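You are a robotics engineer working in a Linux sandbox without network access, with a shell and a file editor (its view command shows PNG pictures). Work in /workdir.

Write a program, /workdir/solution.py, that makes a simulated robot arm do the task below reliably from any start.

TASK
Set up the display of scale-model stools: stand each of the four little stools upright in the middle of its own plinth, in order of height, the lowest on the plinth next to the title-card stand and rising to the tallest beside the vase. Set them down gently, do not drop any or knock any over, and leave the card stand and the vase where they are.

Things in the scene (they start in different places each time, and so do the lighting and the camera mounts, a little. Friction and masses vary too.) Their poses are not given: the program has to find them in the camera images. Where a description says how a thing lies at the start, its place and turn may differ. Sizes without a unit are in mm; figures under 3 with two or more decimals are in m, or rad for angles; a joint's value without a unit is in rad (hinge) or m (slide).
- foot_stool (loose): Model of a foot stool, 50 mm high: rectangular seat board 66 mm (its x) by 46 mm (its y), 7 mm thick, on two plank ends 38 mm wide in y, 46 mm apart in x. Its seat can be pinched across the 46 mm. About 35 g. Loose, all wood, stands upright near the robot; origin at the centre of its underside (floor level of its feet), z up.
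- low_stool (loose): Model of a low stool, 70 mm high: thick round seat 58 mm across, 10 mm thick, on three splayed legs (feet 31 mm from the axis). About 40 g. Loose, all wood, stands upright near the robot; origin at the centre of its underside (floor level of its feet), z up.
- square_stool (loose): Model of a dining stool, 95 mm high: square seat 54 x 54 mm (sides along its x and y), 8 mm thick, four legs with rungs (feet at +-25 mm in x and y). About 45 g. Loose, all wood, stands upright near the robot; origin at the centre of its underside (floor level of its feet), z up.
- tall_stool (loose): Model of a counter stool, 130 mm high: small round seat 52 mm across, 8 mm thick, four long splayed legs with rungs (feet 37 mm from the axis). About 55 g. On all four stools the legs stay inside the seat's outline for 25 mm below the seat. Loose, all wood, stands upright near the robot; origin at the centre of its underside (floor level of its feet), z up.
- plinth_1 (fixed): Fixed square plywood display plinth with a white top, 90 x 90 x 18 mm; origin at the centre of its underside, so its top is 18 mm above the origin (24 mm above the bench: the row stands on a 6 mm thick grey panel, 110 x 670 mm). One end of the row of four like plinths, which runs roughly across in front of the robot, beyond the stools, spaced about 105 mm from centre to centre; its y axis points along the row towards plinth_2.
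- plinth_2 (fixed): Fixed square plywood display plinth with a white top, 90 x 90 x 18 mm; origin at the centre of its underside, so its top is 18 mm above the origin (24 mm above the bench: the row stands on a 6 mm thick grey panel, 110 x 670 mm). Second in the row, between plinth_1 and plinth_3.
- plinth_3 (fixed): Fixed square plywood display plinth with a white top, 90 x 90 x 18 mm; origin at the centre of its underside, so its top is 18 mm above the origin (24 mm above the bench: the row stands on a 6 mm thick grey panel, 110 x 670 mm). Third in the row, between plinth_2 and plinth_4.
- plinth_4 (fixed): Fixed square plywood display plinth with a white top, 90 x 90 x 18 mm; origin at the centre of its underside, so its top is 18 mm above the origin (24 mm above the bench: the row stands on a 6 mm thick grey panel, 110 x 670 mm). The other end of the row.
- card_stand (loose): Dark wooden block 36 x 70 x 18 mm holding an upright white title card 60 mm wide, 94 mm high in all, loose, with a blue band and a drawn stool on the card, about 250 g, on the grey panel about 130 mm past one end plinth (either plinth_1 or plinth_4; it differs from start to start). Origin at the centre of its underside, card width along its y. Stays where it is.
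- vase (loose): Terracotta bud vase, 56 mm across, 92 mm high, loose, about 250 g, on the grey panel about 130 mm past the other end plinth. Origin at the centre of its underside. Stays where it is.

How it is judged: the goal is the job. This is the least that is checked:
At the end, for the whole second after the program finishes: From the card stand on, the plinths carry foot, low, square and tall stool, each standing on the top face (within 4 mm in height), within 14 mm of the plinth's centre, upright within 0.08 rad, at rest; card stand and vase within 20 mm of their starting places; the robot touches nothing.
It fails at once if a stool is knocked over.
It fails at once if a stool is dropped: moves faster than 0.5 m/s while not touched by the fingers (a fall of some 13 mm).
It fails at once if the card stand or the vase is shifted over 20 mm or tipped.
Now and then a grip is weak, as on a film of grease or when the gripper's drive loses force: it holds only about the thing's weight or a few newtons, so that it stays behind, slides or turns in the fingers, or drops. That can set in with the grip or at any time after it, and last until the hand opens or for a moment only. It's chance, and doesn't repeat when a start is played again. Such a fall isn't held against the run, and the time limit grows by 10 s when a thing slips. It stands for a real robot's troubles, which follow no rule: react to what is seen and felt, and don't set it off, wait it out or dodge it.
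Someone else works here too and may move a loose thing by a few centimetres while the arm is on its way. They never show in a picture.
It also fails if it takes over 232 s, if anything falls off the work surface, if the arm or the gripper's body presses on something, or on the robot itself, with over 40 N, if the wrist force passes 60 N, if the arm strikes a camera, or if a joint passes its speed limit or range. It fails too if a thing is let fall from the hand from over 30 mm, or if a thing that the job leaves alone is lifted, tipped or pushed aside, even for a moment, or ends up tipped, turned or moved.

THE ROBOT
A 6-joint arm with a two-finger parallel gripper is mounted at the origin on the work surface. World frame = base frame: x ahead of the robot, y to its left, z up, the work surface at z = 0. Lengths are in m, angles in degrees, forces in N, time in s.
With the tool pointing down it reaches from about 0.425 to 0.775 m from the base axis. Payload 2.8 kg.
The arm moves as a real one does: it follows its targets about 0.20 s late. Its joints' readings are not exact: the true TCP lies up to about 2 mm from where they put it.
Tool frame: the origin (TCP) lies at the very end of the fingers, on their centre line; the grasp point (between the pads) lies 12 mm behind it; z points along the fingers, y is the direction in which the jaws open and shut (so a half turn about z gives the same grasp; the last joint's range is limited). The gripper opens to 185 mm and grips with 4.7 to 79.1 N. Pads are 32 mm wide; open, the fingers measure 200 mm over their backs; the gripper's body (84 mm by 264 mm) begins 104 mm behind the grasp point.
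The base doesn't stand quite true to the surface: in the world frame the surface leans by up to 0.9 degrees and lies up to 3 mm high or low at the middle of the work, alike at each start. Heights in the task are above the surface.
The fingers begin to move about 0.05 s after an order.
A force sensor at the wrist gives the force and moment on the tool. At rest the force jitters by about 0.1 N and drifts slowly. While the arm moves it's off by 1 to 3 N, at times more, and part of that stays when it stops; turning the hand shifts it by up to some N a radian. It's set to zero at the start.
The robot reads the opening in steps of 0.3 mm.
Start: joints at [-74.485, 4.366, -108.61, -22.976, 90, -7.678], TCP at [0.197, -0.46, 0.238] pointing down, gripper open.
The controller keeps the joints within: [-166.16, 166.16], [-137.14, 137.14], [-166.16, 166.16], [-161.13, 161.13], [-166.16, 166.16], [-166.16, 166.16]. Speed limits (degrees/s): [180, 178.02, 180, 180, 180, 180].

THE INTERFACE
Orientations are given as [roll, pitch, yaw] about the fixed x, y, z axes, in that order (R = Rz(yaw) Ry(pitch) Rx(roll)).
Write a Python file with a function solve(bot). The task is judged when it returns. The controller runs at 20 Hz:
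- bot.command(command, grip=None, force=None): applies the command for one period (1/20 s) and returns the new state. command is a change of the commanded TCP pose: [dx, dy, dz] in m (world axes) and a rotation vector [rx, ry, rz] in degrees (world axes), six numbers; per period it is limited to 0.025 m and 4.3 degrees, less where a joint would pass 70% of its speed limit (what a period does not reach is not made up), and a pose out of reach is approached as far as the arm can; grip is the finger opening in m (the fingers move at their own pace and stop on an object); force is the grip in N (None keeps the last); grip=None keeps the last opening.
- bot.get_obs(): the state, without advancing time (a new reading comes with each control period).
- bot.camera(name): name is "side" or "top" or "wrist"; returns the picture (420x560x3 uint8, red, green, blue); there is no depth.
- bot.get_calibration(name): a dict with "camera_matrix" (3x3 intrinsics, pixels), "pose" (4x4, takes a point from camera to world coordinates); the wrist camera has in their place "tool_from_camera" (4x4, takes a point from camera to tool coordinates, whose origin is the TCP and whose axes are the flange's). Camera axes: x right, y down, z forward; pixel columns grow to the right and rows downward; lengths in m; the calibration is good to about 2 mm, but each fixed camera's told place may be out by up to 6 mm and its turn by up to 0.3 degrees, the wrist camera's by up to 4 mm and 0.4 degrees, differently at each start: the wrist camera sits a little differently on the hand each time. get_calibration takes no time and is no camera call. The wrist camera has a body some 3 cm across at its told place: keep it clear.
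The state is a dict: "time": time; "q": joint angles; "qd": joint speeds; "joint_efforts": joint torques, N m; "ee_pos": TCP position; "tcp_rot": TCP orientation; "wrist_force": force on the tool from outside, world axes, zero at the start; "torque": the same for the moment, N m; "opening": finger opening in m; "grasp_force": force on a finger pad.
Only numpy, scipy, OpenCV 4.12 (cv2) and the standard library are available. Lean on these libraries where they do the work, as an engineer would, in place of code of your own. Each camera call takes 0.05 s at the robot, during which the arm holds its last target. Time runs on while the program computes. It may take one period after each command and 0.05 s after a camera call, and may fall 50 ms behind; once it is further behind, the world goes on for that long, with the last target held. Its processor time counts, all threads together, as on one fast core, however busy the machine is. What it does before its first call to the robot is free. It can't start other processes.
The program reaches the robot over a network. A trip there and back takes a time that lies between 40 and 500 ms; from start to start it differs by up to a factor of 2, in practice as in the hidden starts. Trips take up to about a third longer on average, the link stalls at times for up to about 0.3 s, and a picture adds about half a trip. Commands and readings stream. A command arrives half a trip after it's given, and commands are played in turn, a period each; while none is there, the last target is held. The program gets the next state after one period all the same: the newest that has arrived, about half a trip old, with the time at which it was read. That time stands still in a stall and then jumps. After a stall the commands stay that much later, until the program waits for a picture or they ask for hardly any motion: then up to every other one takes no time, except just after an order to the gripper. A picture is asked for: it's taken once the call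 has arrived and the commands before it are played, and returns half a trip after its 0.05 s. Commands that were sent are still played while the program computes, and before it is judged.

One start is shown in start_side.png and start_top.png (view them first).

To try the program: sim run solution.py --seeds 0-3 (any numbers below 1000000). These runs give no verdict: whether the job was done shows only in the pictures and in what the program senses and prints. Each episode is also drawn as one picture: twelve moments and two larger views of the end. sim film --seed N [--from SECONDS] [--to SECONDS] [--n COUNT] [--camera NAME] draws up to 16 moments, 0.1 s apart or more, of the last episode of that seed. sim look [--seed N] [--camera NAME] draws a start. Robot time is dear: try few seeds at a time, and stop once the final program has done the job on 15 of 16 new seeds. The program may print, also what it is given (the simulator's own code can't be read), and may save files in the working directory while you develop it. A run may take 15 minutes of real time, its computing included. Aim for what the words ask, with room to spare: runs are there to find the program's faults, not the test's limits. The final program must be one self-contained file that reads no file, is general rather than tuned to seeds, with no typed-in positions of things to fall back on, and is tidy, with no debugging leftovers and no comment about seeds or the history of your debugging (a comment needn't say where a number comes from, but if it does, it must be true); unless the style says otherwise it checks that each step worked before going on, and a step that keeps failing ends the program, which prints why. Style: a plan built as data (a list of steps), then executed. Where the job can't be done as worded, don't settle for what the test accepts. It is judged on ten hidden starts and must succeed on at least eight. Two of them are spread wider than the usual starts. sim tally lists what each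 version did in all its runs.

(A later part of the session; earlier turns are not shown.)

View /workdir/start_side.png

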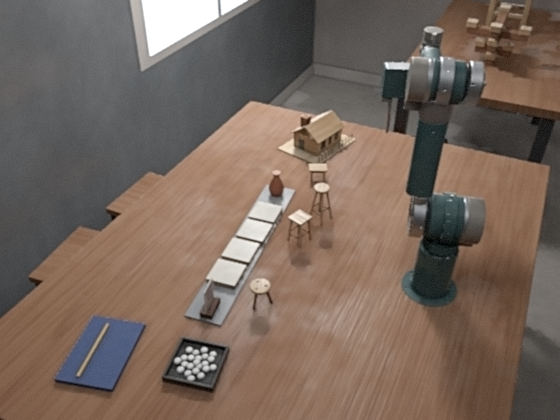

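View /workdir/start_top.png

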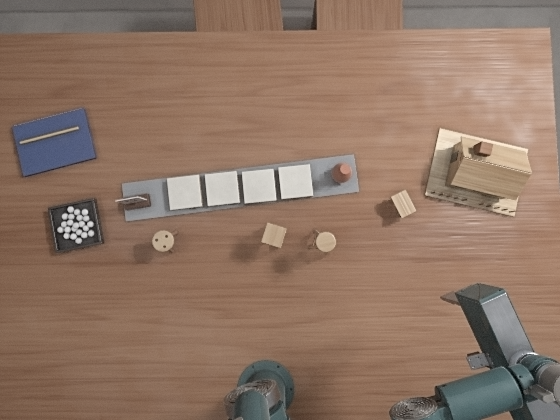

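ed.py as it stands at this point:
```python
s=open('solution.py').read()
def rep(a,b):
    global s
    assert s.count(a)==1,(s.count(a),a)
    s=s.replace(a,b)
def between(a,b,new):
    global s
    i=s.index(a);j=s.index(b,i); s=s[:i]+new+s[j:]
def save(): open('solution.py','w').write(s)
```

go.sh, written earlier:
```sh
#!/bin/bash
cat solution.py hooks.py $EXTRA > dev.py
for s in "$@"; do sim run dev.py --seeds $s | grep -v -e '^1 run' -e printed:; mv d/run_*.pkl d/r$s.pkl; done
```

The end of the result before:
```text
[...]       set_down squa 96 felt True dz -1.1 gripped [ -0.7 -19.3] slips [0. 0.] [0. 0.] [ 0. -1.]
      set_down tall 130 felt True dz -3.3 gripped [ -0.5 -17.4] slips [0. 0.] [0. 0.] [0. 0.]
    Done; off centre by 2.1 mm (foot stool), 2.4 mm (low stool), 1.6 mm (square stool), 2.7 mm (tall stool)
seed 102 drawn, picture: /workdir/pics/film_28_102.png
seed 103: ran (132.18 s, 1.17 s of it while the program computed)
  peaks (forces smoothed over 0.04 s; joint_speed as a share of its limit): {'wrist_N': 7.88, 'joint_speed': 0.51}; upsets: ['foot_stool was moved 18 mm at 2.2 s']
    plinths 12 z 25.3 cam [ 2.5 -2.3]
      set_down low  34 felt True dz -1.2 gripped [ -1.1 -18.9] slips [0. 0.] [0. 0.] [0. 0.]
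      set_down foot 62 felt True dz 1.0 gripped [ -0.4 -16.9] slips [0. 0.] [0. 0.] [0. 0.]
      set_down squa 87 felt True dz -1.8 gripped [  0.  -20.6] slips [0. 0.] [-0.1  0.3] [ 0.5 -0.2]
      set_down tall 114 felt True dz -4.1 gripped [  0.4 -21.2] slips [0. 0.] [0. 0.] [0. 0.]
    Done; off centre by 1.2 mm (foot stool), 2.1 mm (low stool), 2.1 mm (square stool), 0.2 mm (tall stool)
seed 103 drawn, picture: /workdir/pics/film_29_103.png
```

```bash
cd /workdir; sed -n '1,48p;355,470p;600,900p' solution.py; awk 'length>100' solution.py
```

```text
"""Stand four model stools on their plinths, rising in height from the card stand to the vase.

The top camera gives a rough layout; the wrist camera then identifies and measures each
seat and plinth by fitting its known outline. The job is a list of Steps, run by execute().
Each step checks its own result and raises StepFailed if it did not work.
Lengths are in m, angles in rad, forces in N and times in s.
"""
import functools
import itertools
from collections import Counter
from dataclasses import dataclass
from typing import Callable, NamedTuple

import cv2
import numpy as np
from scipy import ndimage, optimize
from scipy.spatial.transform import Rotation

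cv2.setNumThreads(1)

PERIOD = 0.05
REACH = (0.41, 0.775)
WRIST_RANGE = np.radians(150)   # hand's yaw either side of the arm's direction
TRAVEL_Z = 0.195                # fingertips clear the tall stool on its plinth
TRAVEL_SPEED, CARRY_SPEED, NEAR_SPEED, TOUCH_SPEED = 0.35, 0.13, 0.07, 0.002
TURN_SPEED = np.radians(80)
GRIP_FORCE, FIRM_GRIP = 12.0, 4.0
CONTACT_FORCE = 0.6
JAW_GAP = 0.018                 # between each pad and the seat on the way down
RELEASE_GAP = 0.012
VIEWING_OPENING = 0.16
LOAD_RADIUS = 0.044             # a held stool with the fingers round it
CARRY_CLEARANCE = 0.010         # a carried stool's feet above the plinth tops
LEVEL_DOUBT = 0.010             # how far a surface may be from its expected height
SLIP_LIMIT = 0.0035
CENTRE_TOLERANCE = 0.007
PLINTH_PITCH = 0.105
ORNAMENT_OFFSET = 1.5 * PLINTH_PITCH + 0.130
RECOGNISED = 0.85               # fit quality that tells a seat from other things
FOLLOWED = 0.55                 # fit quality that confirms an expected, maybe part-hidden seat
MAX_FAILURES = 4


class StepFailed(Exception):
    """A step did not have the intended result."""


# ---------------------------------------------------------------- geometry
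    def unpack(p):
        return p[3:].reshape(count, 2), p[2], p[:2]

    def errors(p):
        centres, level, shift = unpack(p)
        misses = [view.slide(face.xy, face.z, level) + tool[:2, :2] @ shift - centres[i]
                  for i, view, face, tool in sightings]
        return np.r_[np.ravel(misses), 0.1 * shift, 0.02 * (level - PLINTH.height)]

    rough = optimize.least_squares(errors, np.zeros(2 * count + 3))
    return unpack(optimize.least_squares(errors, rough.x, loss="soft_l1", f_scale=0.0005).x)


# ---------------------------------------------------------------- the arm

class Arm:
    """Smooth moves with the hand pointing down, the gripper, and the cameras."""

    def __init__(self, bot):
        self.bot = bot
        self.state = bot.get_obs()
        self.target = np.array(self.state["ee_pos"])
        self.attitude = self.tool_rotation()
        self.yaw = np.radians(self.state["tcp_rot"][2])
        self.home = self.target[:2].copy(), self.yaw
        self.camera_mount = np.array(bot.get_calibration("wrist")["tool_from_camera"])
        self.clear_rows = None

    def tool_rotation(self):
        return Rotation.from_euler("xyz", self.state["tcp_rot"], degrees=True)

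    def tick(self, shift=(0, 0, 0), spin=(0, 0, 0), grip=None):
        self.state = self.bot.command(np.r_[shift, np.degrees(spin)], grip=grip,
                                      force=None if grip is None else GRIP_FORCE)
        self.target = self.target + shift
        self.attitude = Rotation.from_rotvec(spin) * self.attitude
        self.yaw += spin[2]
        return self.state

    def wait(self, seconds):
        return [self.tick() for _ in range(round(seconds / PERIOD))]

    def move(self, xy=None, z=None, yaw=None, speed=TRAVEL_SPEED, watch=None):
        """Go in a straight line, easing in and out; watch is called after every period."""
        goal = np.r_[self.target[:2] if xy is None else xy, self.target[2] if z is None else z]
        shift = goal - self.target
        spin = (Rotation.from_euler("xyz", [np.pi, 0, self.yaw]) * self.attitude.inv()).as_rotvec()
        spin[2] = 0 if yaw is None else yaw - self.yaw
        seconds = max(1.5 * length(shift) / speed, 1.5 * length(spin) / TURN_SPEED,
                      np.sqrt(6 * length(shift)), 0.3)
        share = np.linspace(0, 1, int(np.ceil(seconds / PERIOD)) + 1)
        for part in np.diff(3 * share ** 2 - 2 * share ** 3):
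            self.tick(part * shift, part * spin)
            if watch:
                watch()

    def rise(self):
        if self.target[2] < TRAVEL_Z - 0.002:
            self.move(z=TRAVEL_Z)

    def travel(self, xy, yaw):
        """Rise clear of everything, then go over xy."""
        self.rise()
        xy, here = within_reach(xy), self.target[:2]
        if segment_distance(np.zeros(2), here, xy) < REACH[0] - 0.03:
            halfway = unit((bearing(here) + bearing(xy)) / 2) * (length(here) + length(xy)) / 2
            self.move(halfway, TRAVEL_Z, (self.yaw + yaw) / 2)
        self.move(xy, TRAVEL_Z, yaw)

    def ease_jaws(self, opening, done):
        """Move the fingers slowly; return whether done(state) came true soon after."""
        start = self.state["opening"]
        for width in np.linspace(start, opening, int(abs(opening - start) / 0.003) + 2)[1:]:
            self.tick(grip=width)
        return any(done(self.tick()) for _ in range(round(2.0 / PERIOD)))

    def look(self):
        """A wrist picture, taken at rest."""
        self.wait(0.4)
        image = self.bot.camera("wrist")
        self.state = self.bot.get_obs()
        self.clear_rows = self.clear_rows or rows_above_gripper(image)
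        tool = np.eye(4)
        tool[:3, :3], tool[:3, 3] = self.tool_rotation().as_matrix(), self.state["ee_pos"]
        matrix = self.bot.get_calibration("wrist")["camera_matrix"]
        return View(image, matrix, tool @ self.camera_mount, self.clear_rows)

    def look_from_top(self):
        calibration = self.bot.get_calibration("top")
        return View(self.bot.camera("top"), calibration["camera_matrix"], calibration["pose"])

    def feel_down(self, lowest):
        """Creep down until the load meets a surface, and ease off. False if none was felt."""
        forces = [state["wrist_force"][2] for state in self.wait(0.4)]
        reading_offset = self.state["ee_pos"][2] - self.target[2]
        while self.target[2] > lowest:
            forces.append(self.tick((0, 0, -TOUCH_SPEED * PERIOD))["wrist_force"][2])
            threshold = np.median(forces[-40:]) + CONTACT_FORCE
            if min(forces[-2:]) > threshold:
                overshoot = self.state["ee_pos"][2] - reading_offset - self.target[2]
                self.tick((0, 0, np.clip(overshoot + 0.0004, 0, 0.002)))
                # Commands already under way press on, so a true contact lasts; noise does not.
                if np.median([state["wrist_force"][2] for state in self.wait(0.5)]) > threshold:
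                    return True
        return False


# ---------------------------------------------------------------- what is known of the scene

@dataclass(eq=False)
class Stool:
    shape: Shape
    xy: np.ndarray = None
    yaw: float = 0.0
    base: float = 0.0          # level of the surface it stands on
    goal: np.ndarray = None    # centre of its plinth
        return min(itertools.permutations(self.stools), key=total)


# ---------------------------------------------------------------- the actions

class Job:
    def __init__(self, bot):
        self.arm, self.scene = Arm(bot), Scene()
        self.grip = None         # the grip in use
        self.hold = None         # set while a stool is in the fingers
        self.misplaced = []

    def view_layout(self):
        """Find the row, the vase's end of it and likely stools, with the arm out of the picture."""
        arm, scene = self.arm, self.scene
        if length(arm.target[:2] - arm.home[0]) > 0.01:
            arm.travel(*arm.home)
        top = arm.look_from_top()
        scene.row_centre, scene.row_yaw = find_panel(top)
        red = {end: redness(top, scene.from_row([0, end * ORNAMENT_OFFSET])) for end in (-1, 1)}
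        scene.rising = max(red, key=red.get)
        if red[scene.rising] < 1.5 * red[-scene.rising]:
            raise StepFailed("cannot tell the vase from the card stand")
        scene.candidates, scene.bulky = seat_candidates(top), bulky_things(top)

    def identify(self, *stools):
        """Recognise these stools from close by: at the candidates, else by sweeping the bench."""
        scene, missing = self.scene, list(stools)

        def unclaimed(xy):
            return all(length(xy - s.xy) > 0.05 for s in scene.stools if s not in missing)

        likely = sorted(list(filter(unclaimed, scene.candidates))[:len(stools)], key=bearing)
        sweep = unit(np.radians(np.arange(60, -61, -15)))
        stops = [(xy, xy, 0.06) for xy in likely]
        stops += [((REACH[0] + 0.04) * way, (REACH[0] + 0.12) * way, 0.14) for way in sweep]
        for hand, centre, half in stops:
            self.arm.travel(hand, bearing(hand))
            view = self.arm.look()
            seats = [(scene.search(view, s.shape, centre, half, RECOGNISED), s) for s in missing]
            for seat, stool in sorted((pair for pair in seats if pair[0]),
                                      key=lambda pair: -pair[0].quality):
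                if unclaimed(seat.xy):
                    stool.seen_at(seat)
                    missing.remove(stool)
            if not missing:
                return
        raise StepFailed(f"no upright {' or '.join(s.shape.name for s in missing)} is to be seen")

    def measure_plinths(self):
        """Triangulate the plinths. Turning the hand as well shows where its camera sits."""
        arm, scene = self.arm, self.scene
        guesses = [scene.from_row([0, (i - 1.5) * PLINTH_PITCH]) for i in range(len(STOOLS))]
        sightings = []
        for across, along, twist in ((-0.07, 0.15, 0), (-0.07, -0.15, 0),
                                     (-0.04, -0.12, 1.3), (-0.04, 0.12, -1.3)):
            arm.travel(scene.from_row([across, along]), scene.row_yaw + twist)
            view = arm.look()
            for i, guess in enumerate(guesses):
                for xy, yaw in match(view, view.blue, PLINTH, PLINTH.height, guess, 0.03,
                                     [scene.row_yaw])[:1]:
                    face = fit_face(view, PLINTH, xy, PLINTH.height, yaw)
                    if face.quality > 0.85 and abs(face.z - PLINTH.height) < 0.025:
                        sightings.append((i, view, face, arm.tool_rotation().as_matrix()))
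        seen = Counter(sighting[0] for sighting in sightings)
        if len(seen) < len(guesses) or len(sightings) < len(guesses) + 3:
            raise StepFailed("the plinths were not seen clearly")
        centres, scene.plinth_level, camera_shift = triangulate(sightings, len(guesses))
        arm.camera_mount[:2, 3] += camera_shift
        for stool, centre in zip(scene.stools, centres[::scene.rising]):
            stool.goal = centre

    def locate(self, stool):
        """Go over the stool and see where it and its neighbours stand now."""
        arm, scene = self.arm, self.scene
        arm.rise()
        arm.tick(grip=VIEWING_OPENING)
        arm.travel(stool.xy, scene.best_grip(stool).yaw)
        view = arm.look()
        if scene.sight(view, stool, 0.09):
            self.sight_others(view, stool)
        else:
            self.view_layout()
            self.identify(stool)

    def sight_others(self, view, stool):
        for other in self.scene.stools:
            if other is not stool:
                self.scene.sight(view, other, 0.06)

    def straddle(self, stool):
        """Bring the open fingers down either side of the seat, checking on the way."""
        arm, scene = self.arm, self.scene
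        self.grip = scene.best_grip(stool)
        yaw, seat_level = self.grip.yaw, stool.base + stool.shape.height
        arm.tick(grip=self.grip.width + 2 * JAW_GAP)
        if length(stool.xy - arm.target[:2]) > 0.01 or abs(yaw - arm.yaw) > 0.1:
            arm.travel(stool.xy, yaw)
        for z, speed, tolerance in ((seat_level + 0.015, TRAVEL_SPEED, 0.010),
                                    (seat_level - stool.shape.grip_depth, NEAR_SPEED, 0.005)):
            arm.move(stool.xy, z, yaw, speed)
            view = arm.look()
            seen = scene.sight(view, stool, 0.05, FOLLOWED)
            if not seen or length(stool.xy - arm.state["ee_pos"][:2]) > tolerance:
                raise StepFailed("the seat is not in line with the fingers")
            self.sight_others(view, stool)
            cost = scene.rate_grip(stool, yaw, self.grip.width).cost
            if z > seat_level and cost > self.grip.cost + 0.3:
                raise StepFailed("a neighbour has come into the fingers' way")
            if not stool.shape.round:
                yaw += wrap(stool.yaw - yaw, np.pi / 2)

    def seat_in_hand(self, stool, view):
        """The seat's place (ahead, down) from the TCP."""
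        tcp = self.arm.state["ee_pos"]
        seat = find_seat(view, stool.shape, tcp[:2], tcp[2] + stool.shape.grip_depth, 0.02,
                         min_quality=0.45, z_doubt=0.035)
        if seat is None:
            raise StepFailed("the seat is not seen level between the fingers")
        return np.array([(seat.xy - tcp[:2]) @ unit(self.arm.yaw), tcp[2] - seat.z])

    def jaws_on_seat(self):
        return abs(self.arm.state["opening"] - self.grip.width) < 0.005

    def pinch(self, stool):
        arm = self.arm
        arm.ease_jaws(self.grip.width - 0.012, lambda state: state["grasp_force"] > FIRM_GRIP)
        view = arm.look()
        if arm.state["grasp_force"] < FIRM_GRIP or not self.jaws_on_seat():
            raise StepFailed("the fingers did not shut firmly on the seat")
        pattern, = grain(view, stool.shape, arm.state["ee_pos"], arm.yaw, [(0, 0)])
        self.hold = Hold(seat=self.seat_in_hand(stool, view), grain=pattern,
                         hang=arm.target[2] - stool.base, slip=np.zeros(2))

    def track_load(self, stool):
        """Follow the held stool's place for as long as the fingers feel it."""
        if not self.jaws_on_seat():
            raise StepFailed("it slipped out of the fingers")
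        stool.xy = self.arm.state["ee_pos"][:2]

    def convey(self, stool, speed=CARRY_SPEED, **goal):
        self.arm.move(speed=speed, watch=lambda: self.track_load(stool), **goal)

    def measure_slip(self, stool):
        """Follow the seat by its grain, or by its outline if the light on it has changed."""
        arm, hold = self.arm, self.hold
        view = arm.look()
        self.track_load(stool)
        shifts = grid((0, 0.005), (0.008, 0.018), 0.001)[::2].reshape(-1, 2)
        likeness = grain(view, stool.shape, arm.state["ee_pos"], arm.yaw, shifts) @ hold.grain
        if likeness.max() > 0.7:
            hold.slip = shifts[likeness.argmax()]
        else:
            hold.slip = self.seat_in_hand(stool, view) - hold.seat
        self.sight_others(view, stool)

    def check_hold(self, stool):
        self.measure_slip(stool)
        ahead, down = self.hold.slip
        if max(abs(ahead), down) > SLIP_LIMIT or self.arm.state["grasp_force"] < FIRM_GRIP:
            raise StepFailed("it is slipping in the fingers")

    def carry_level(self):
        return self.scene.plinth_level + CARRY_CLEARANCE + self.hold.hang

    def lift(self, stool):
        self.convey(stool, NEAR_SPEED, z=self.carry_level())
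        self.check_hold(stool)

    def carry(self, stool):
        """Take the stool over its plinth, squared up with it, and low unless the way is blocked."""
        arm, scene = self.arm, self.scene
        yaw = arm.yaw
        if not stool.shape.round:
            yaw += wrap(scene.row_yaw - yaw, np.pi / 2)
        if abs(yaw - bearing(stool.goal)) > WRIST_RANGE:
            yaw -= np.sign(yaw) * np.pi / 2
        if length(stool.xy - stool.goal) > PLINTH_PITCH / 2:
            _, waypoints = scene.low_route(stool)
            for xy in waypoints:
                self.convey(stool, xy=xy, yaw=yaw)
            if waypoints:
                self.check_hold(stool)
            else:
                self.convey(stool, z=self.carry_level() + STOOLS[-1].height + 0.01)
        ahead, _ = self.hold.seat + self.hold.slip
        self.convey(stool, xy=stool.goal - ahead * unit(yaw), yaw=yaw)
        if arm.target[2] > self.carry_level() + 0.001:
            self.measure_slip(stool)
            self.convey(stool, z=self.carry_level() + self.hold.slip[1])

    def lower_onto(self, level):
        """Lower the held stool until it stands; return whether it was felt to."""
        return self.arm.feel_down(level + self.hold.hang - LEVEL_DOUBT)

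    def set_down(self, stool):
        self.measure_slip(stool)
        if not self.lower_onto(self.scene.plinth_level):
            # A weak grip passes on too little force to feel, but the seat rides up in the fingers.
            sag = self.hold.slip[1]
            self.measure_slip(stool)
            if self.hold.slip[1] > sag - 0.002:
                raise StepFailed("it did not meet the plinth")

    def release(self, stool):
        arm, opening = self.arm, self.grip.width + 2 * RELEASE_GAP
        self.hold = None
        if not arm.ease_jaws(opening, lambda state: state["opening"] > opening - RELEASE_GAP):
            raise StepFailed("the fingers did not open")
        self.grip = None
        arm.move(z=arm.target[2] + stool.shape.grip_depth + 0.02, speed=NEAR_SPEED)

    def seen_placed(self, view, stool):
        return (self.scene.sight(view, stool, 0.05, FOLLOWED)
                and length(stool.xy - stool.goal) < CENTRE_TOLERANCE)

    def check_placed(self, stool):
        if not self.seen_placed(self.arm.look(), stool):
            raise StepFailed("it is not seen standing in the middle of its plinth")

    def inspect(self):
        """Look over the display and note the stools that are not where they belong."""
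        arm, scene, self.misplaced = self.arm, self.scene, []
        arm.rise()
        arm.tick(grip=VIEWING_OPENING)
        pairs = scene.stools[:2], scene.stools[2:]
        for a, b in sorted(pairs, key=lambda pair: length(pair[0].goal - arm.target[:2])):
            arm.travel((a.goal + b.goal) / 2 - 0.07 * unit(scene.row_yaw), scene.row_yaw)
            view = arm.look()
            self.misplaced += [stool for stool in (a, b) if not self.seen_placed(view, stool)]

    def recover(self, stool):
        """After a failed step: stand the stool down if it is still held, and free the hand."""
        arm, hold = self.arm, self.hold
        if hold and (self.jaws_on_seat() or arm.state["grasp_force"] > FIRM_GRIP):
            level = self.scene.levels_near(stool.xy, 0.01)[-1]
            just_above = level + hold.hang + hold.slip[1] + LEVEL_DOUBT
            arm.move(z=min(arm.target[2], just_above), speed=NEAR_SPEED)
            arm.wait(0.6)
            self.lower_onto(level)
        if self.grip and arm.state["opening"] < self.grip.width + 2 * RELEASE_GAP:
            self.release(stool)


# ---------------------------------------------------------------- the plan

class Step(NamedTuple):
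    action: Callable
    stools: tuple = ()
    checkpoint: bool = False   # after a failure the plan resumes at the latest checkpoint

    def __str__(self):
        return f"{self.action.__name__}({', '.join(s.shape.name for s in self.stools)})"


def survey_plan(stools):
    return [Step(Job.view_layout, checkpoint=True),
            Step(Job.identify, tuple(stools)),
            Step(Job.measure_plinths, checkpoint=True)]


def transfer_plan(stools):
    actions = (Job.locate, Job.straddle, Job.pinch, Job.lift, Job.carry,
               Job.set_down, Job.release, Job.check_placed)
    steps = [Step(action, (stool,), checkpoint=action is Job.locate)
             for stool in stools for action in actions]
    return steps + [Step(Job.inspect, checkpoint=True)]


def execute(job, plan):
    failures, index = Counter(), 0
    while index < len(plan):
        step = plan[index]
        try:
            step.action(job, *step.stools)
            index += 1
        except StepFailed as failure:
            print(f"{job.arm.state['time']:.1f} s: {step} failed: {failure}")
            if len(step.stools) == 1:
                job.recover(*step.stools)
            failures[index] += 1
            if failures[index] == MAX_FAILURES:
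                raise StepFailed(f"{step} failed {MAX_FAILURES} times: {failure}") from failure
            while not plan[index].checkpoint:
                index -= 1


def solve(bot):
    job = Job(bot)
    try:
        execute(job, survey_plan(job.scene.stools))
        to_move = job.scene.best_order()
        for _ in range(MAX_FAILURES):
            execute(job, transfer_plan(to_move))
            to_move = job.misplaced
            if not to_move:
                break
        else:
            raise StepFailed("the display keeps failing its final check")
        print("Done; off centre by " + ", ".join(
            f"{1000 * length(s.xy - s.goal):.1f} mm ({s.shape.name})" for s in job.scene.stools))
```

```bash
cd /workdir; python3 - <<'E'
from ed import *
rep("""        self.hold = None
        if not arm.ease_jaws""","""        self.hold = None
        if arm.state["opening"] < self.grip.width and not self.jaws_on_seat():
            # Fingers that have lost the seat may be resting on top of it.
            arm.move(z=arm.target[2] + 0.004, speed=NEAR_SPEED)
        if not arm.ease_jaws""")
save()
E
sim run solution.py --seeds 200-207 | grep -v printed:
```

```text
seed 200: ran (161.39 s, 1.0 s of it while the program computed)
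  peaks (forces smoothed over 0.04 s; joint_speed as a share of its limit): {'wrist_N': 7.92, 'joint_speed': 0.51}
    87.7 s: pinch(low stool) failed: the fingers did not shut firmly on the seat
    Done; off centre by 2.1 mm (foot stool), 2.0 mm (low stool), 1.9 mm (square stool), 1.6 mm (tall stool)
seed 201: ran (164.71 s, 1.59 s of it while the program computed)
  peaks (forces smoothed over 0.04 s; joint_speed as a share of its limit): {'wrist_N': 6.55, 'joint_speed': 0.54}
    Done; off centre by 2.0 mm (foot stool), 2.0 mm (low stool), 0.3 mm (square stool), 1.3 mm (tall stool)
seed 202: ran (132.49 s, 1.34 s of it while the program computed)
  peaks (forces smoothed over 0.04 s; joint_speed as a share of its limit): {'wrist_N': 6.85, 'joint_speed': 0.51}
    Done; off centre by 1.8 mm (foot stool), 0.1 mm (low stool), 4.2 mm (square stool), 2.0 mm (tall stool)
seed 203: ran (153.67 s, 1.5 s of it while the program computed)
  peaks (forces smoothed over 0.04 s; joint_speed as a share of its limit): {'wrist_N': 8.93, 'joint_speed': 0.51}; upsets: ['foot_stool was moved 23 mm at 26.1 s']
    27.3 s: straddle(foot stool) failed: the seat is not in line with the fingers
    Done; off centre by 1.9 mm (foot stool), 4.2 mm (low stool), 1.3 mm (square stool), 1.2 mm (tall stool)
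seed 204: ran (134.22 s, 1.66 s of it while the program computed)
  peaks (forces smoothed over 0.04 s; joint_speed as a share of its limit): {'wrist_N': 6.76, 'joint_speed': 0.5}
    Done; off centre by 1.4 mm (foot stool), 1.1 mm (low stool), 2.1 mm (square stool), 1.3 mm (tall stool)
seed 205: ran (184.22 s, 1.14 s of it while the program computed)
  peaks (forces smoothed over 0.04 s; joint_speed as a share of its limit): {'wrist_N': 9.89, 'joint_speed': 0.5}; upsets: ['foot_stool was moved 21 mm at 7.0 s']
    121.4 s: lift(square stool) failed: it is slipping in the fingers
    140.2 s: lift(square stool) failed: it is slipping in the fingers
    Done; off centre by 2.0 mm (foot stool), 1.5 mm (low stool), 2.4 mm (square stool), 1.1 mm (tall stool)
seed 206: ran (166.78 s, 1.43 s of it while the program computed)
  peaks (forces smoothed over 0.04 s; joint_speed as a share of its limit): {'wrist_N': 7.9, 'joint_speed': 0.55}; upsets: ['foot_stool was moved 22 mm at 83.9 s']
    85.2 s: straddle(foot stool) failed: the seat is not in line with the fingers
    126.3 s: pinch(tall stool) failed: the fingers did not shut firmly on the seat
    Done; off centre by 2.4 mm (foot stool), 3.0 mm (low stool), 1.7 mm (square stool), 3.2 mm (tall stool)
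seed 207: ran (140.52 s, 1.48 s of it while the program computed)
  peaks (forces smoothed over 0.04 s; joint_speed as a share of its limit): {'wrist_N': 7.24, 'joint_speed': 0.49}; upsets: ['foot_stool was moved 16 mm at 1.9 s']
    Done; off centre by 1.4 mm (foot stool), 1.2 mm (low stool), 1.5 mm (square stool), 0.8 mm (tall stool)
seed 200 drawn, picture: /workdir/pics/film_37_200.png
seed 201 drawn, picture: /workdir/pics/film_37_201.png
seed 202 drawn, picture: /workdir/pics/film_37_202.png
seed 203 drawn, picture: /workdir/pics/film_37_203.png
seed 204 drawn, picture: /workdir/pics/film_37_204.png
seed 205 drawn, picture: /workdir/pics/film_37_205.png
seed 206 drawn, picture: /workdir/pics/film_37_206.png
seed 207 drawn, picture: /workdir/pics/film_37_207.png
8 run
```

```bash
cd /workdir; sim run solution.py --seeds 208-215 | grep -v -e printed: -e drawn; python3 - <<'E'
import cv2,glob,numpy as np
for k,r in enumerate((range(200,208),range(208,216))):
    o=[]
    for s in r:
        im=cv2.imread(glob.glob(f'pics/film_*_{s}.png')[0])
        o.append(cv2.putText(np.hstack([im[675:1015,:600],cv2.resize(im[490:660,940:1080],None,fx=2,fy=2,interpolation=cv2.INTER_CUBIC)]),str(s),(120,25),0,.8,(0,255,0),2))
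    cv2.imwrite(f'e{k}.png',np.vstack([np.hstack(o[i:i+2]) for i in range(0,8,2)]))
E
```

View /workdir/e0.png

View /workdir/e1.png

```text
seed 208: ran (142.72 s, 1.22 s of it while the program computed)
  peaks (forces smoothed over 0.04 s; joint_speed as a share of its limit): {'wrist_N': 8.55, 'joint_speed': 0.5}
    54.6 s: lift(low stool) failed: it slipped out of the fingers
    Done; off centre by 2.1 mm (foot stool), 2.0 mm (low stool), 0.7 mm (square stool), 1.7 mm (tall stool)
seed 209: ran (181.01 s, 1.53 s of it while the program computed)
  peaks (forces smoothed over 0.04 s; joint_speed as a share of its limit): {'wrist_N': 9.04, 'joint_speed': 0.51}
    92.8 s: carry(square stool) failed: it is slipping in the fingers
    111.3 s: pinch(square stool) failed: the fingers did not shut firmly on the seat
    121.3 s: pinch(square stool) failed: the fingers did not shut firmly on the seat
    Done; off centre by 2.4 mm (foot stool), 2.3 mm (low stool), 2.8 mm (square stool), 1.8 mm (tall stool)
seed 210: ran (143.27 s, 1.27 s of it while the program computed)
  peaks (forces smoothed over 0.04 s; joint_speed as a share of its limit): {'wrist_N': 7.82, 'joint_speed': 0.5}; upsets: ['foot_stool was moved 23 mm at 6.3 s']
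    Done; off centre by 3.4 mm (foot stool), 2.3 mm (low stool), 2.0 mm (square stool), 2.5 mm (tall stool)
seed 211: ran (134.89 s, 1.09 s of it while the program computed)
  peaks (forces smoothed over 0.04 s; joint_speed as a share of its limit): {'wrist_N': 7.32, 'joint_speed': 0.5}; upsets: ['foot_stool was moved 22 mm at 1.9 s']
    Done; off centre by 4.4 mm (foot stool), 1.5 mm (low stool), 3.3 mm (square stool), 0.2 mm (tall stool)
seed 212: ran (133.59 s, 1.26 s of it while the program computed)
  peaks (forces smoothed over 0.04 s; joint_speed as a share of its limit): {'wrist_N': 7.22, 'joint_speed': 0.5}
    Done; off centre by 0.5 mm (foot stool), 1.0 mm (low stool), 0.2 mm (square stool), 1.6 mm (tall stool)
seed 213: ran (147.99 s, 1.27 s of it while the program computed)
  peaks (forces smoothed over 0.04 s; joint_speed as a share of its limit): {'wrist_N': 7.4, 'joint_speed': 0.5}
    Done; off centre by 3.1 mm (foot stool), 2.2 mm (low stool), 2.6 mm (square stool), 2.3 mm (tall stool)
seed 214: ran (161.39 s, 1.18 s of it while the program computed)
  peaks (forces smoothed over 0.04 s; joint_speed as a share of its limit): {'wrist_N': 7.73, 'joint_speed': 0.51}; upsets: ['foot_stool was moved 24 mm at 4.5 s']
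    55.0 s: pinch(square stool) failed: the fingers did not shut firmly on the seat
    66.1 s: lift(square stool) failed: it is slipping in the fingers
    Done; off centre by 0.8 mm (foot stool), 1.9 mm (low stool), 2.3 mm (square stool), 1.7 mm (tall stool)
seed 215: ran (143.7 s, 1.43 s of it while the program computed)
  peaks (forces smoothed over 0.04 s; joint_speed as a share of its limit): {'wrist_N': 7.2, 'joint_speed': 0.5}; upsets: ['foot_stool was moved 25 mm at 6.6 s']
    Done; off centre by 1.1 mm (foot stool), 1.3 mm (low stool), 1.6 mm (square stool), 1.4 mm (tall stool)
8 run
```

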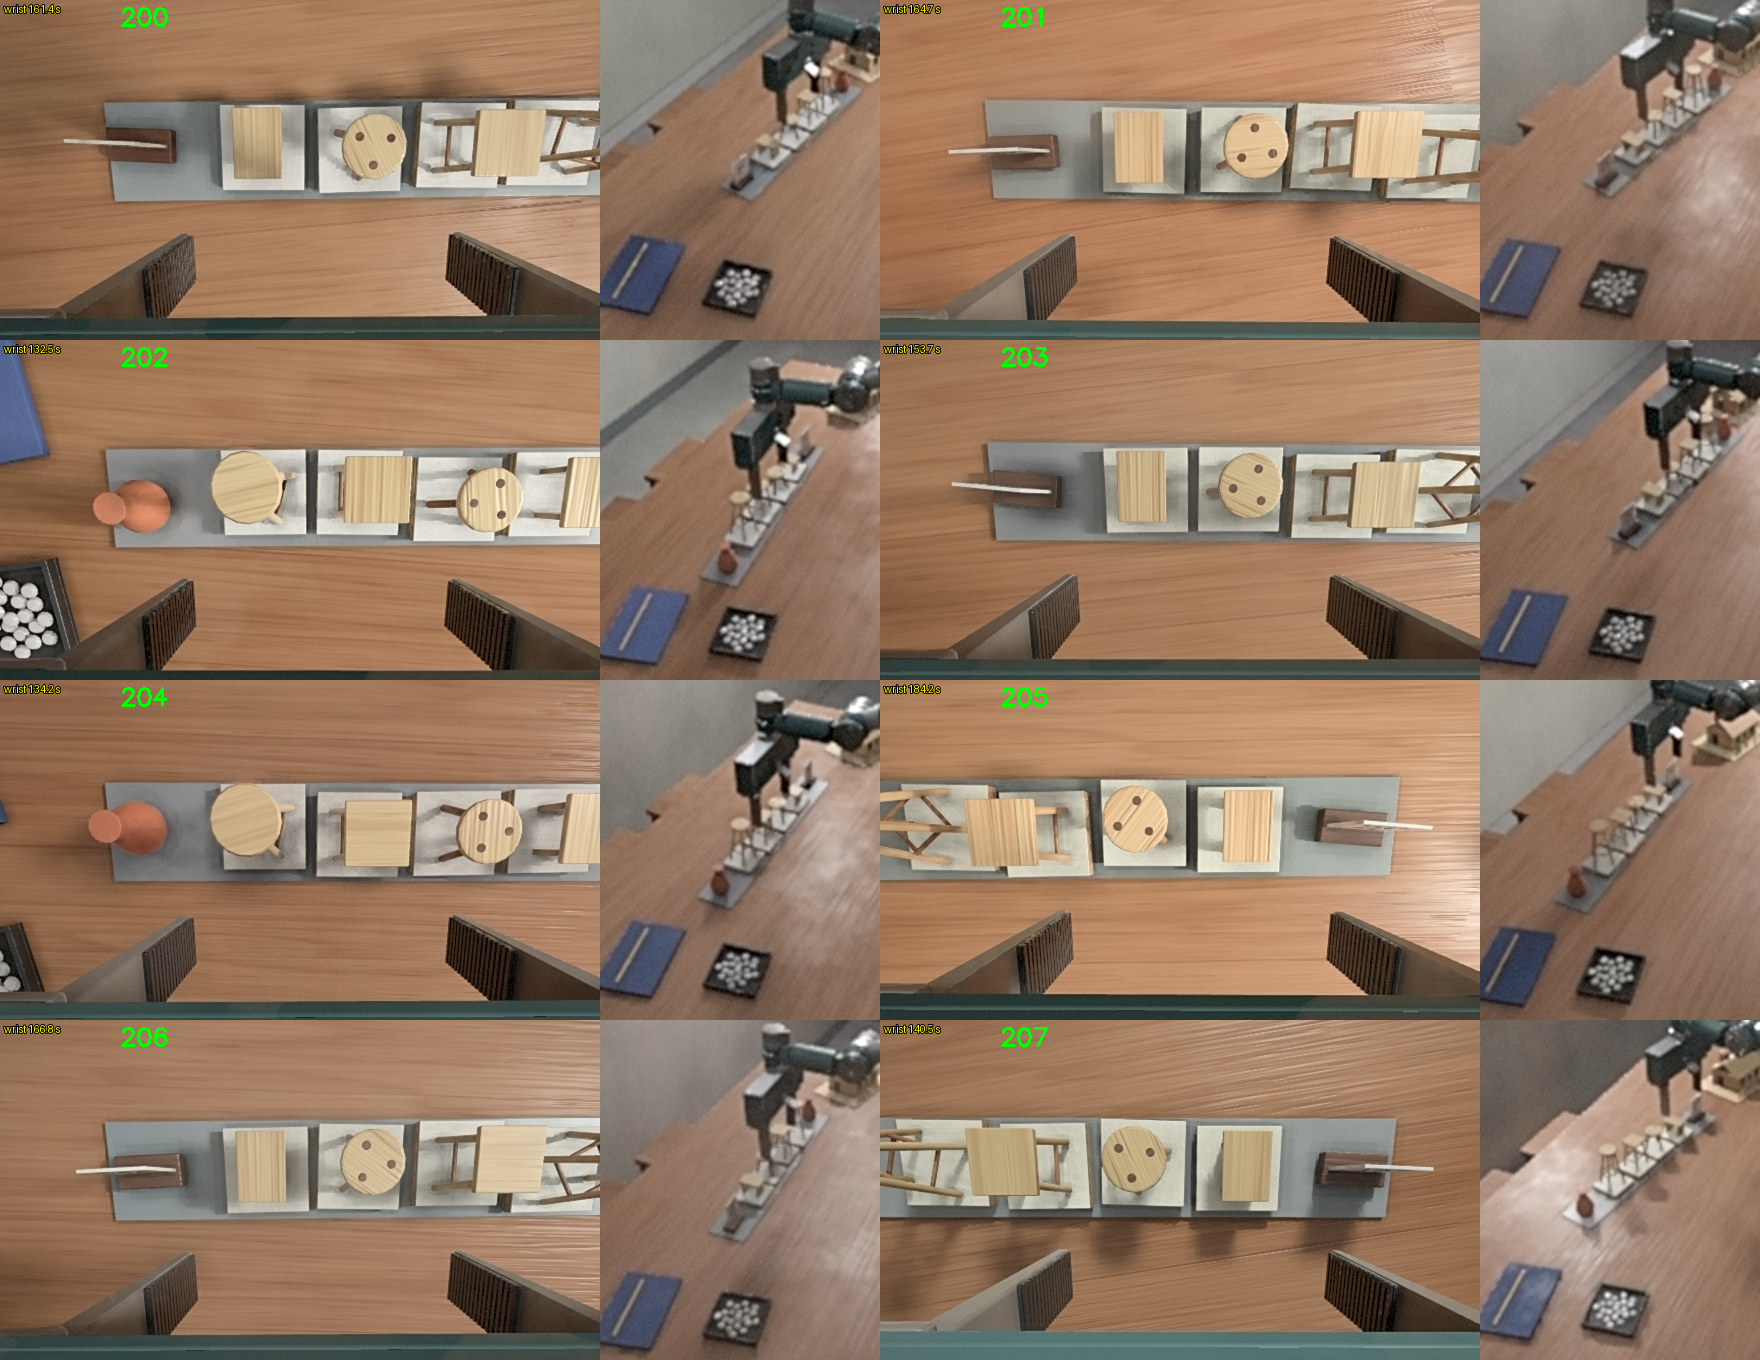

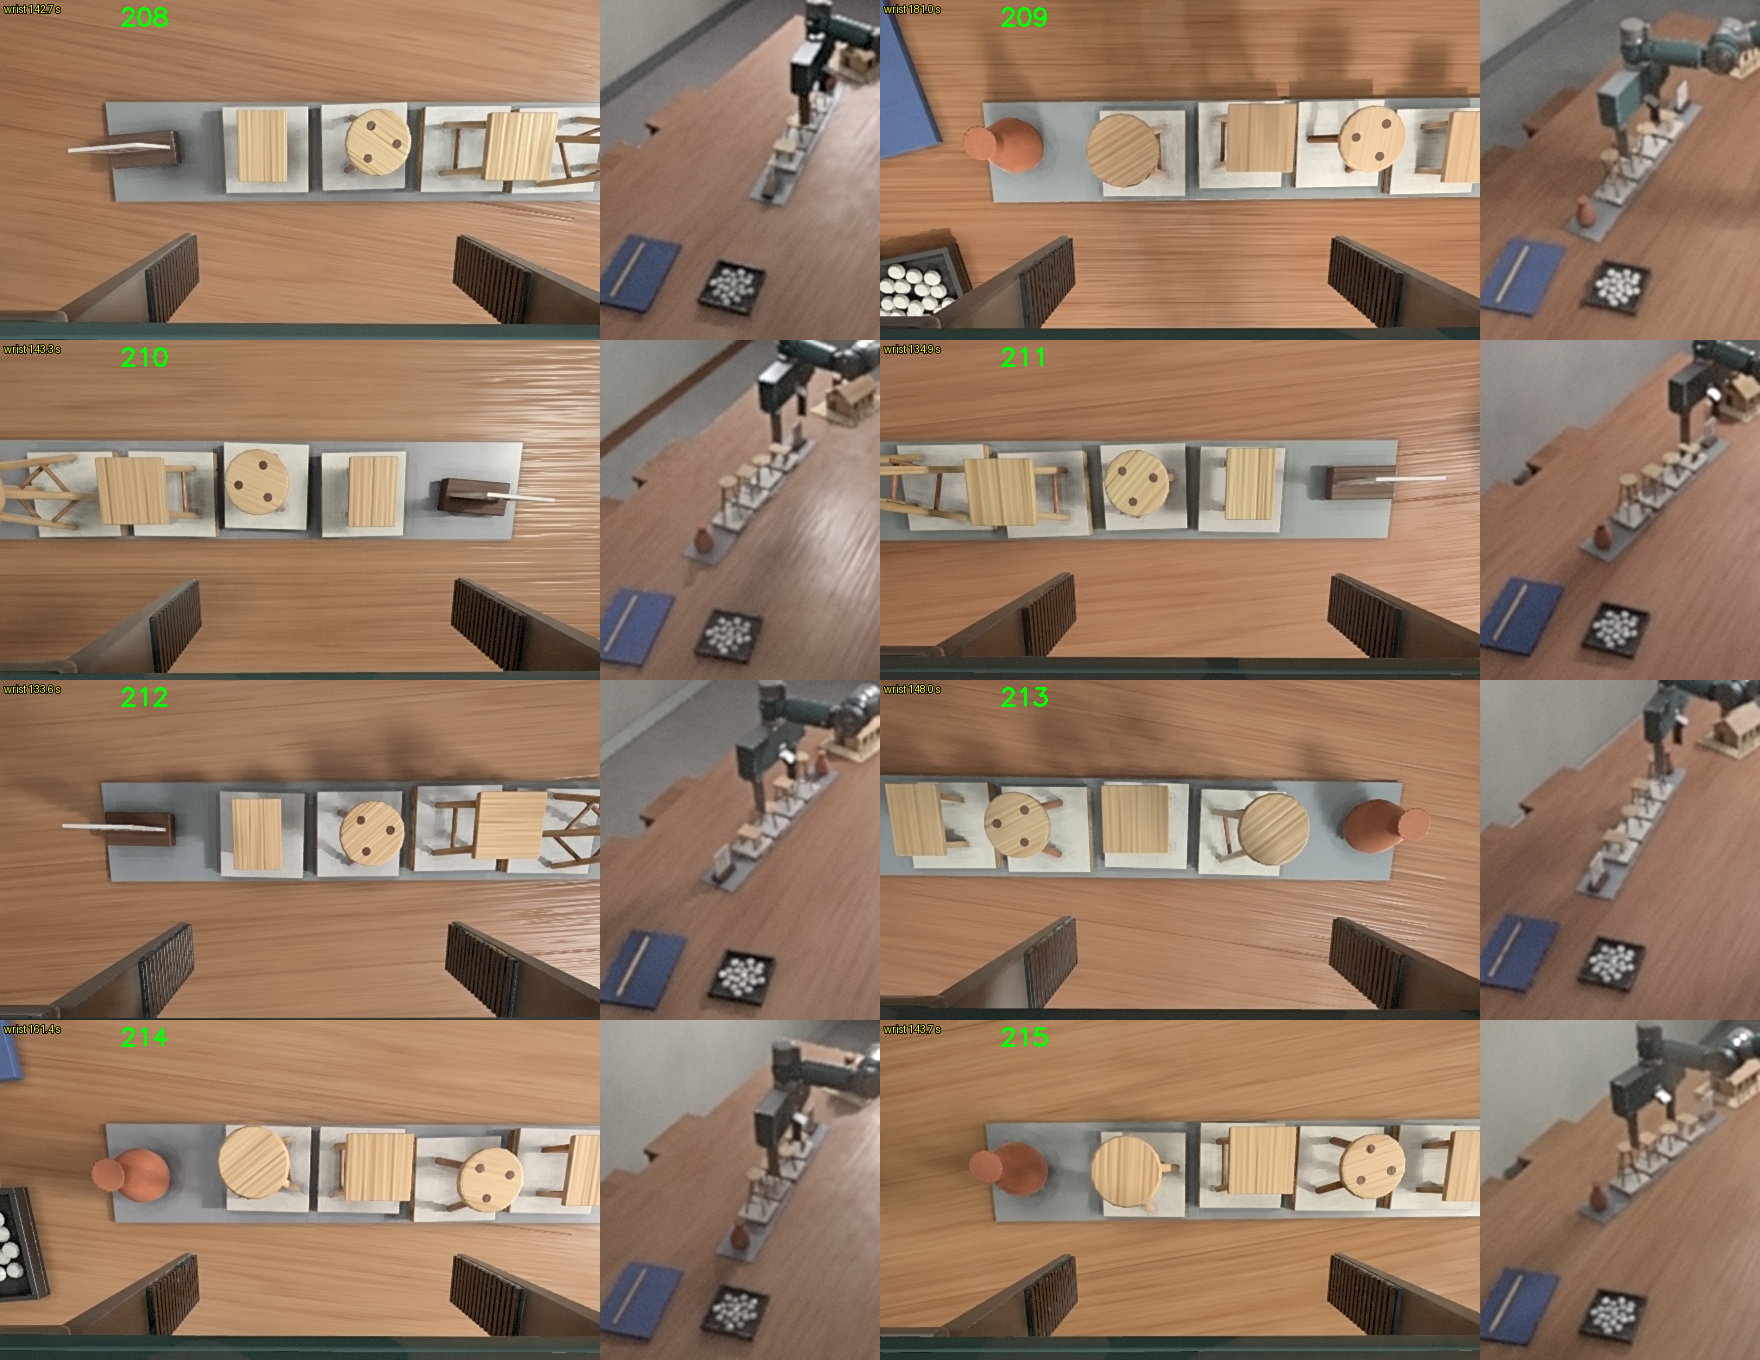

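```bash
cd /workdir; sim tally; mkdir -p dev; for f in *.py go.sh m.png e0.png e1.png d; do [ "$f" != solution.py ] && mv "$f" dev/; done; rm -rf __pycache__; grep -nE 'seed|open\(|pickle|debug' solution.py; ls
```

```text
version 1, probe.py: 1 runs, on seeds 1; peak wrist force 0 N, highest fall 0 mm, largest shift of a thing to be left alone 0 mm
version 2, probe.py: 11 runs, on seeds 0,2-11; peak wrist force 0 N, highest fall 0 mm, largest shift of a thing to be left alone 0 mm
version 3, probe.py: 1 runs, on seeds 0; peak wrist force 63 N, highest fall 0 mm, largest shift of a thing to be left alone 0 mm
version 4, probe.py: 1 runs, on seeds 0; peak wrist force 18 N, highest fall 0 mm, largest shift of a thing to be left alone 0 mm
version 5, dev.py: 1 runs, on seeds 1; peak wrist force 67 N, highest fall 0 mm, largest shift of a thing to be left alone 0 mm
version 6, dev.py: 4 runs, on seeds 1,4-5,8; peak wrist force 9 N, highest fall 0 mm, largest shift of a thing to be left alone 0 mm
version 7, dev.py: 5 runs, on seeds 3,5,8-9,11; peak wrist force 11 N, highest fall 0 mm, largest shift of a thing to be left alone 0 mm
version 8, dev.py: 1 runs, on seeds 4; peak wrist force 7 N, highest fall 0 mm, largest shift of a thing to be left alone 0 mm
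version 9, dev.py: 4 runs, on seeds 100-103; peak wrist force 9 N, highest fall 0 mm, largest shift of a thing to be left alone 0 mm
version 10, solution.py as it stands: 16 runs, on seeds 200-215; peak wrist force 10 N, highest fall 0 mm, largest shift of a thing to be left alone 0 mm
dev
pics
solution.py
start_side.png
start_top.png
```

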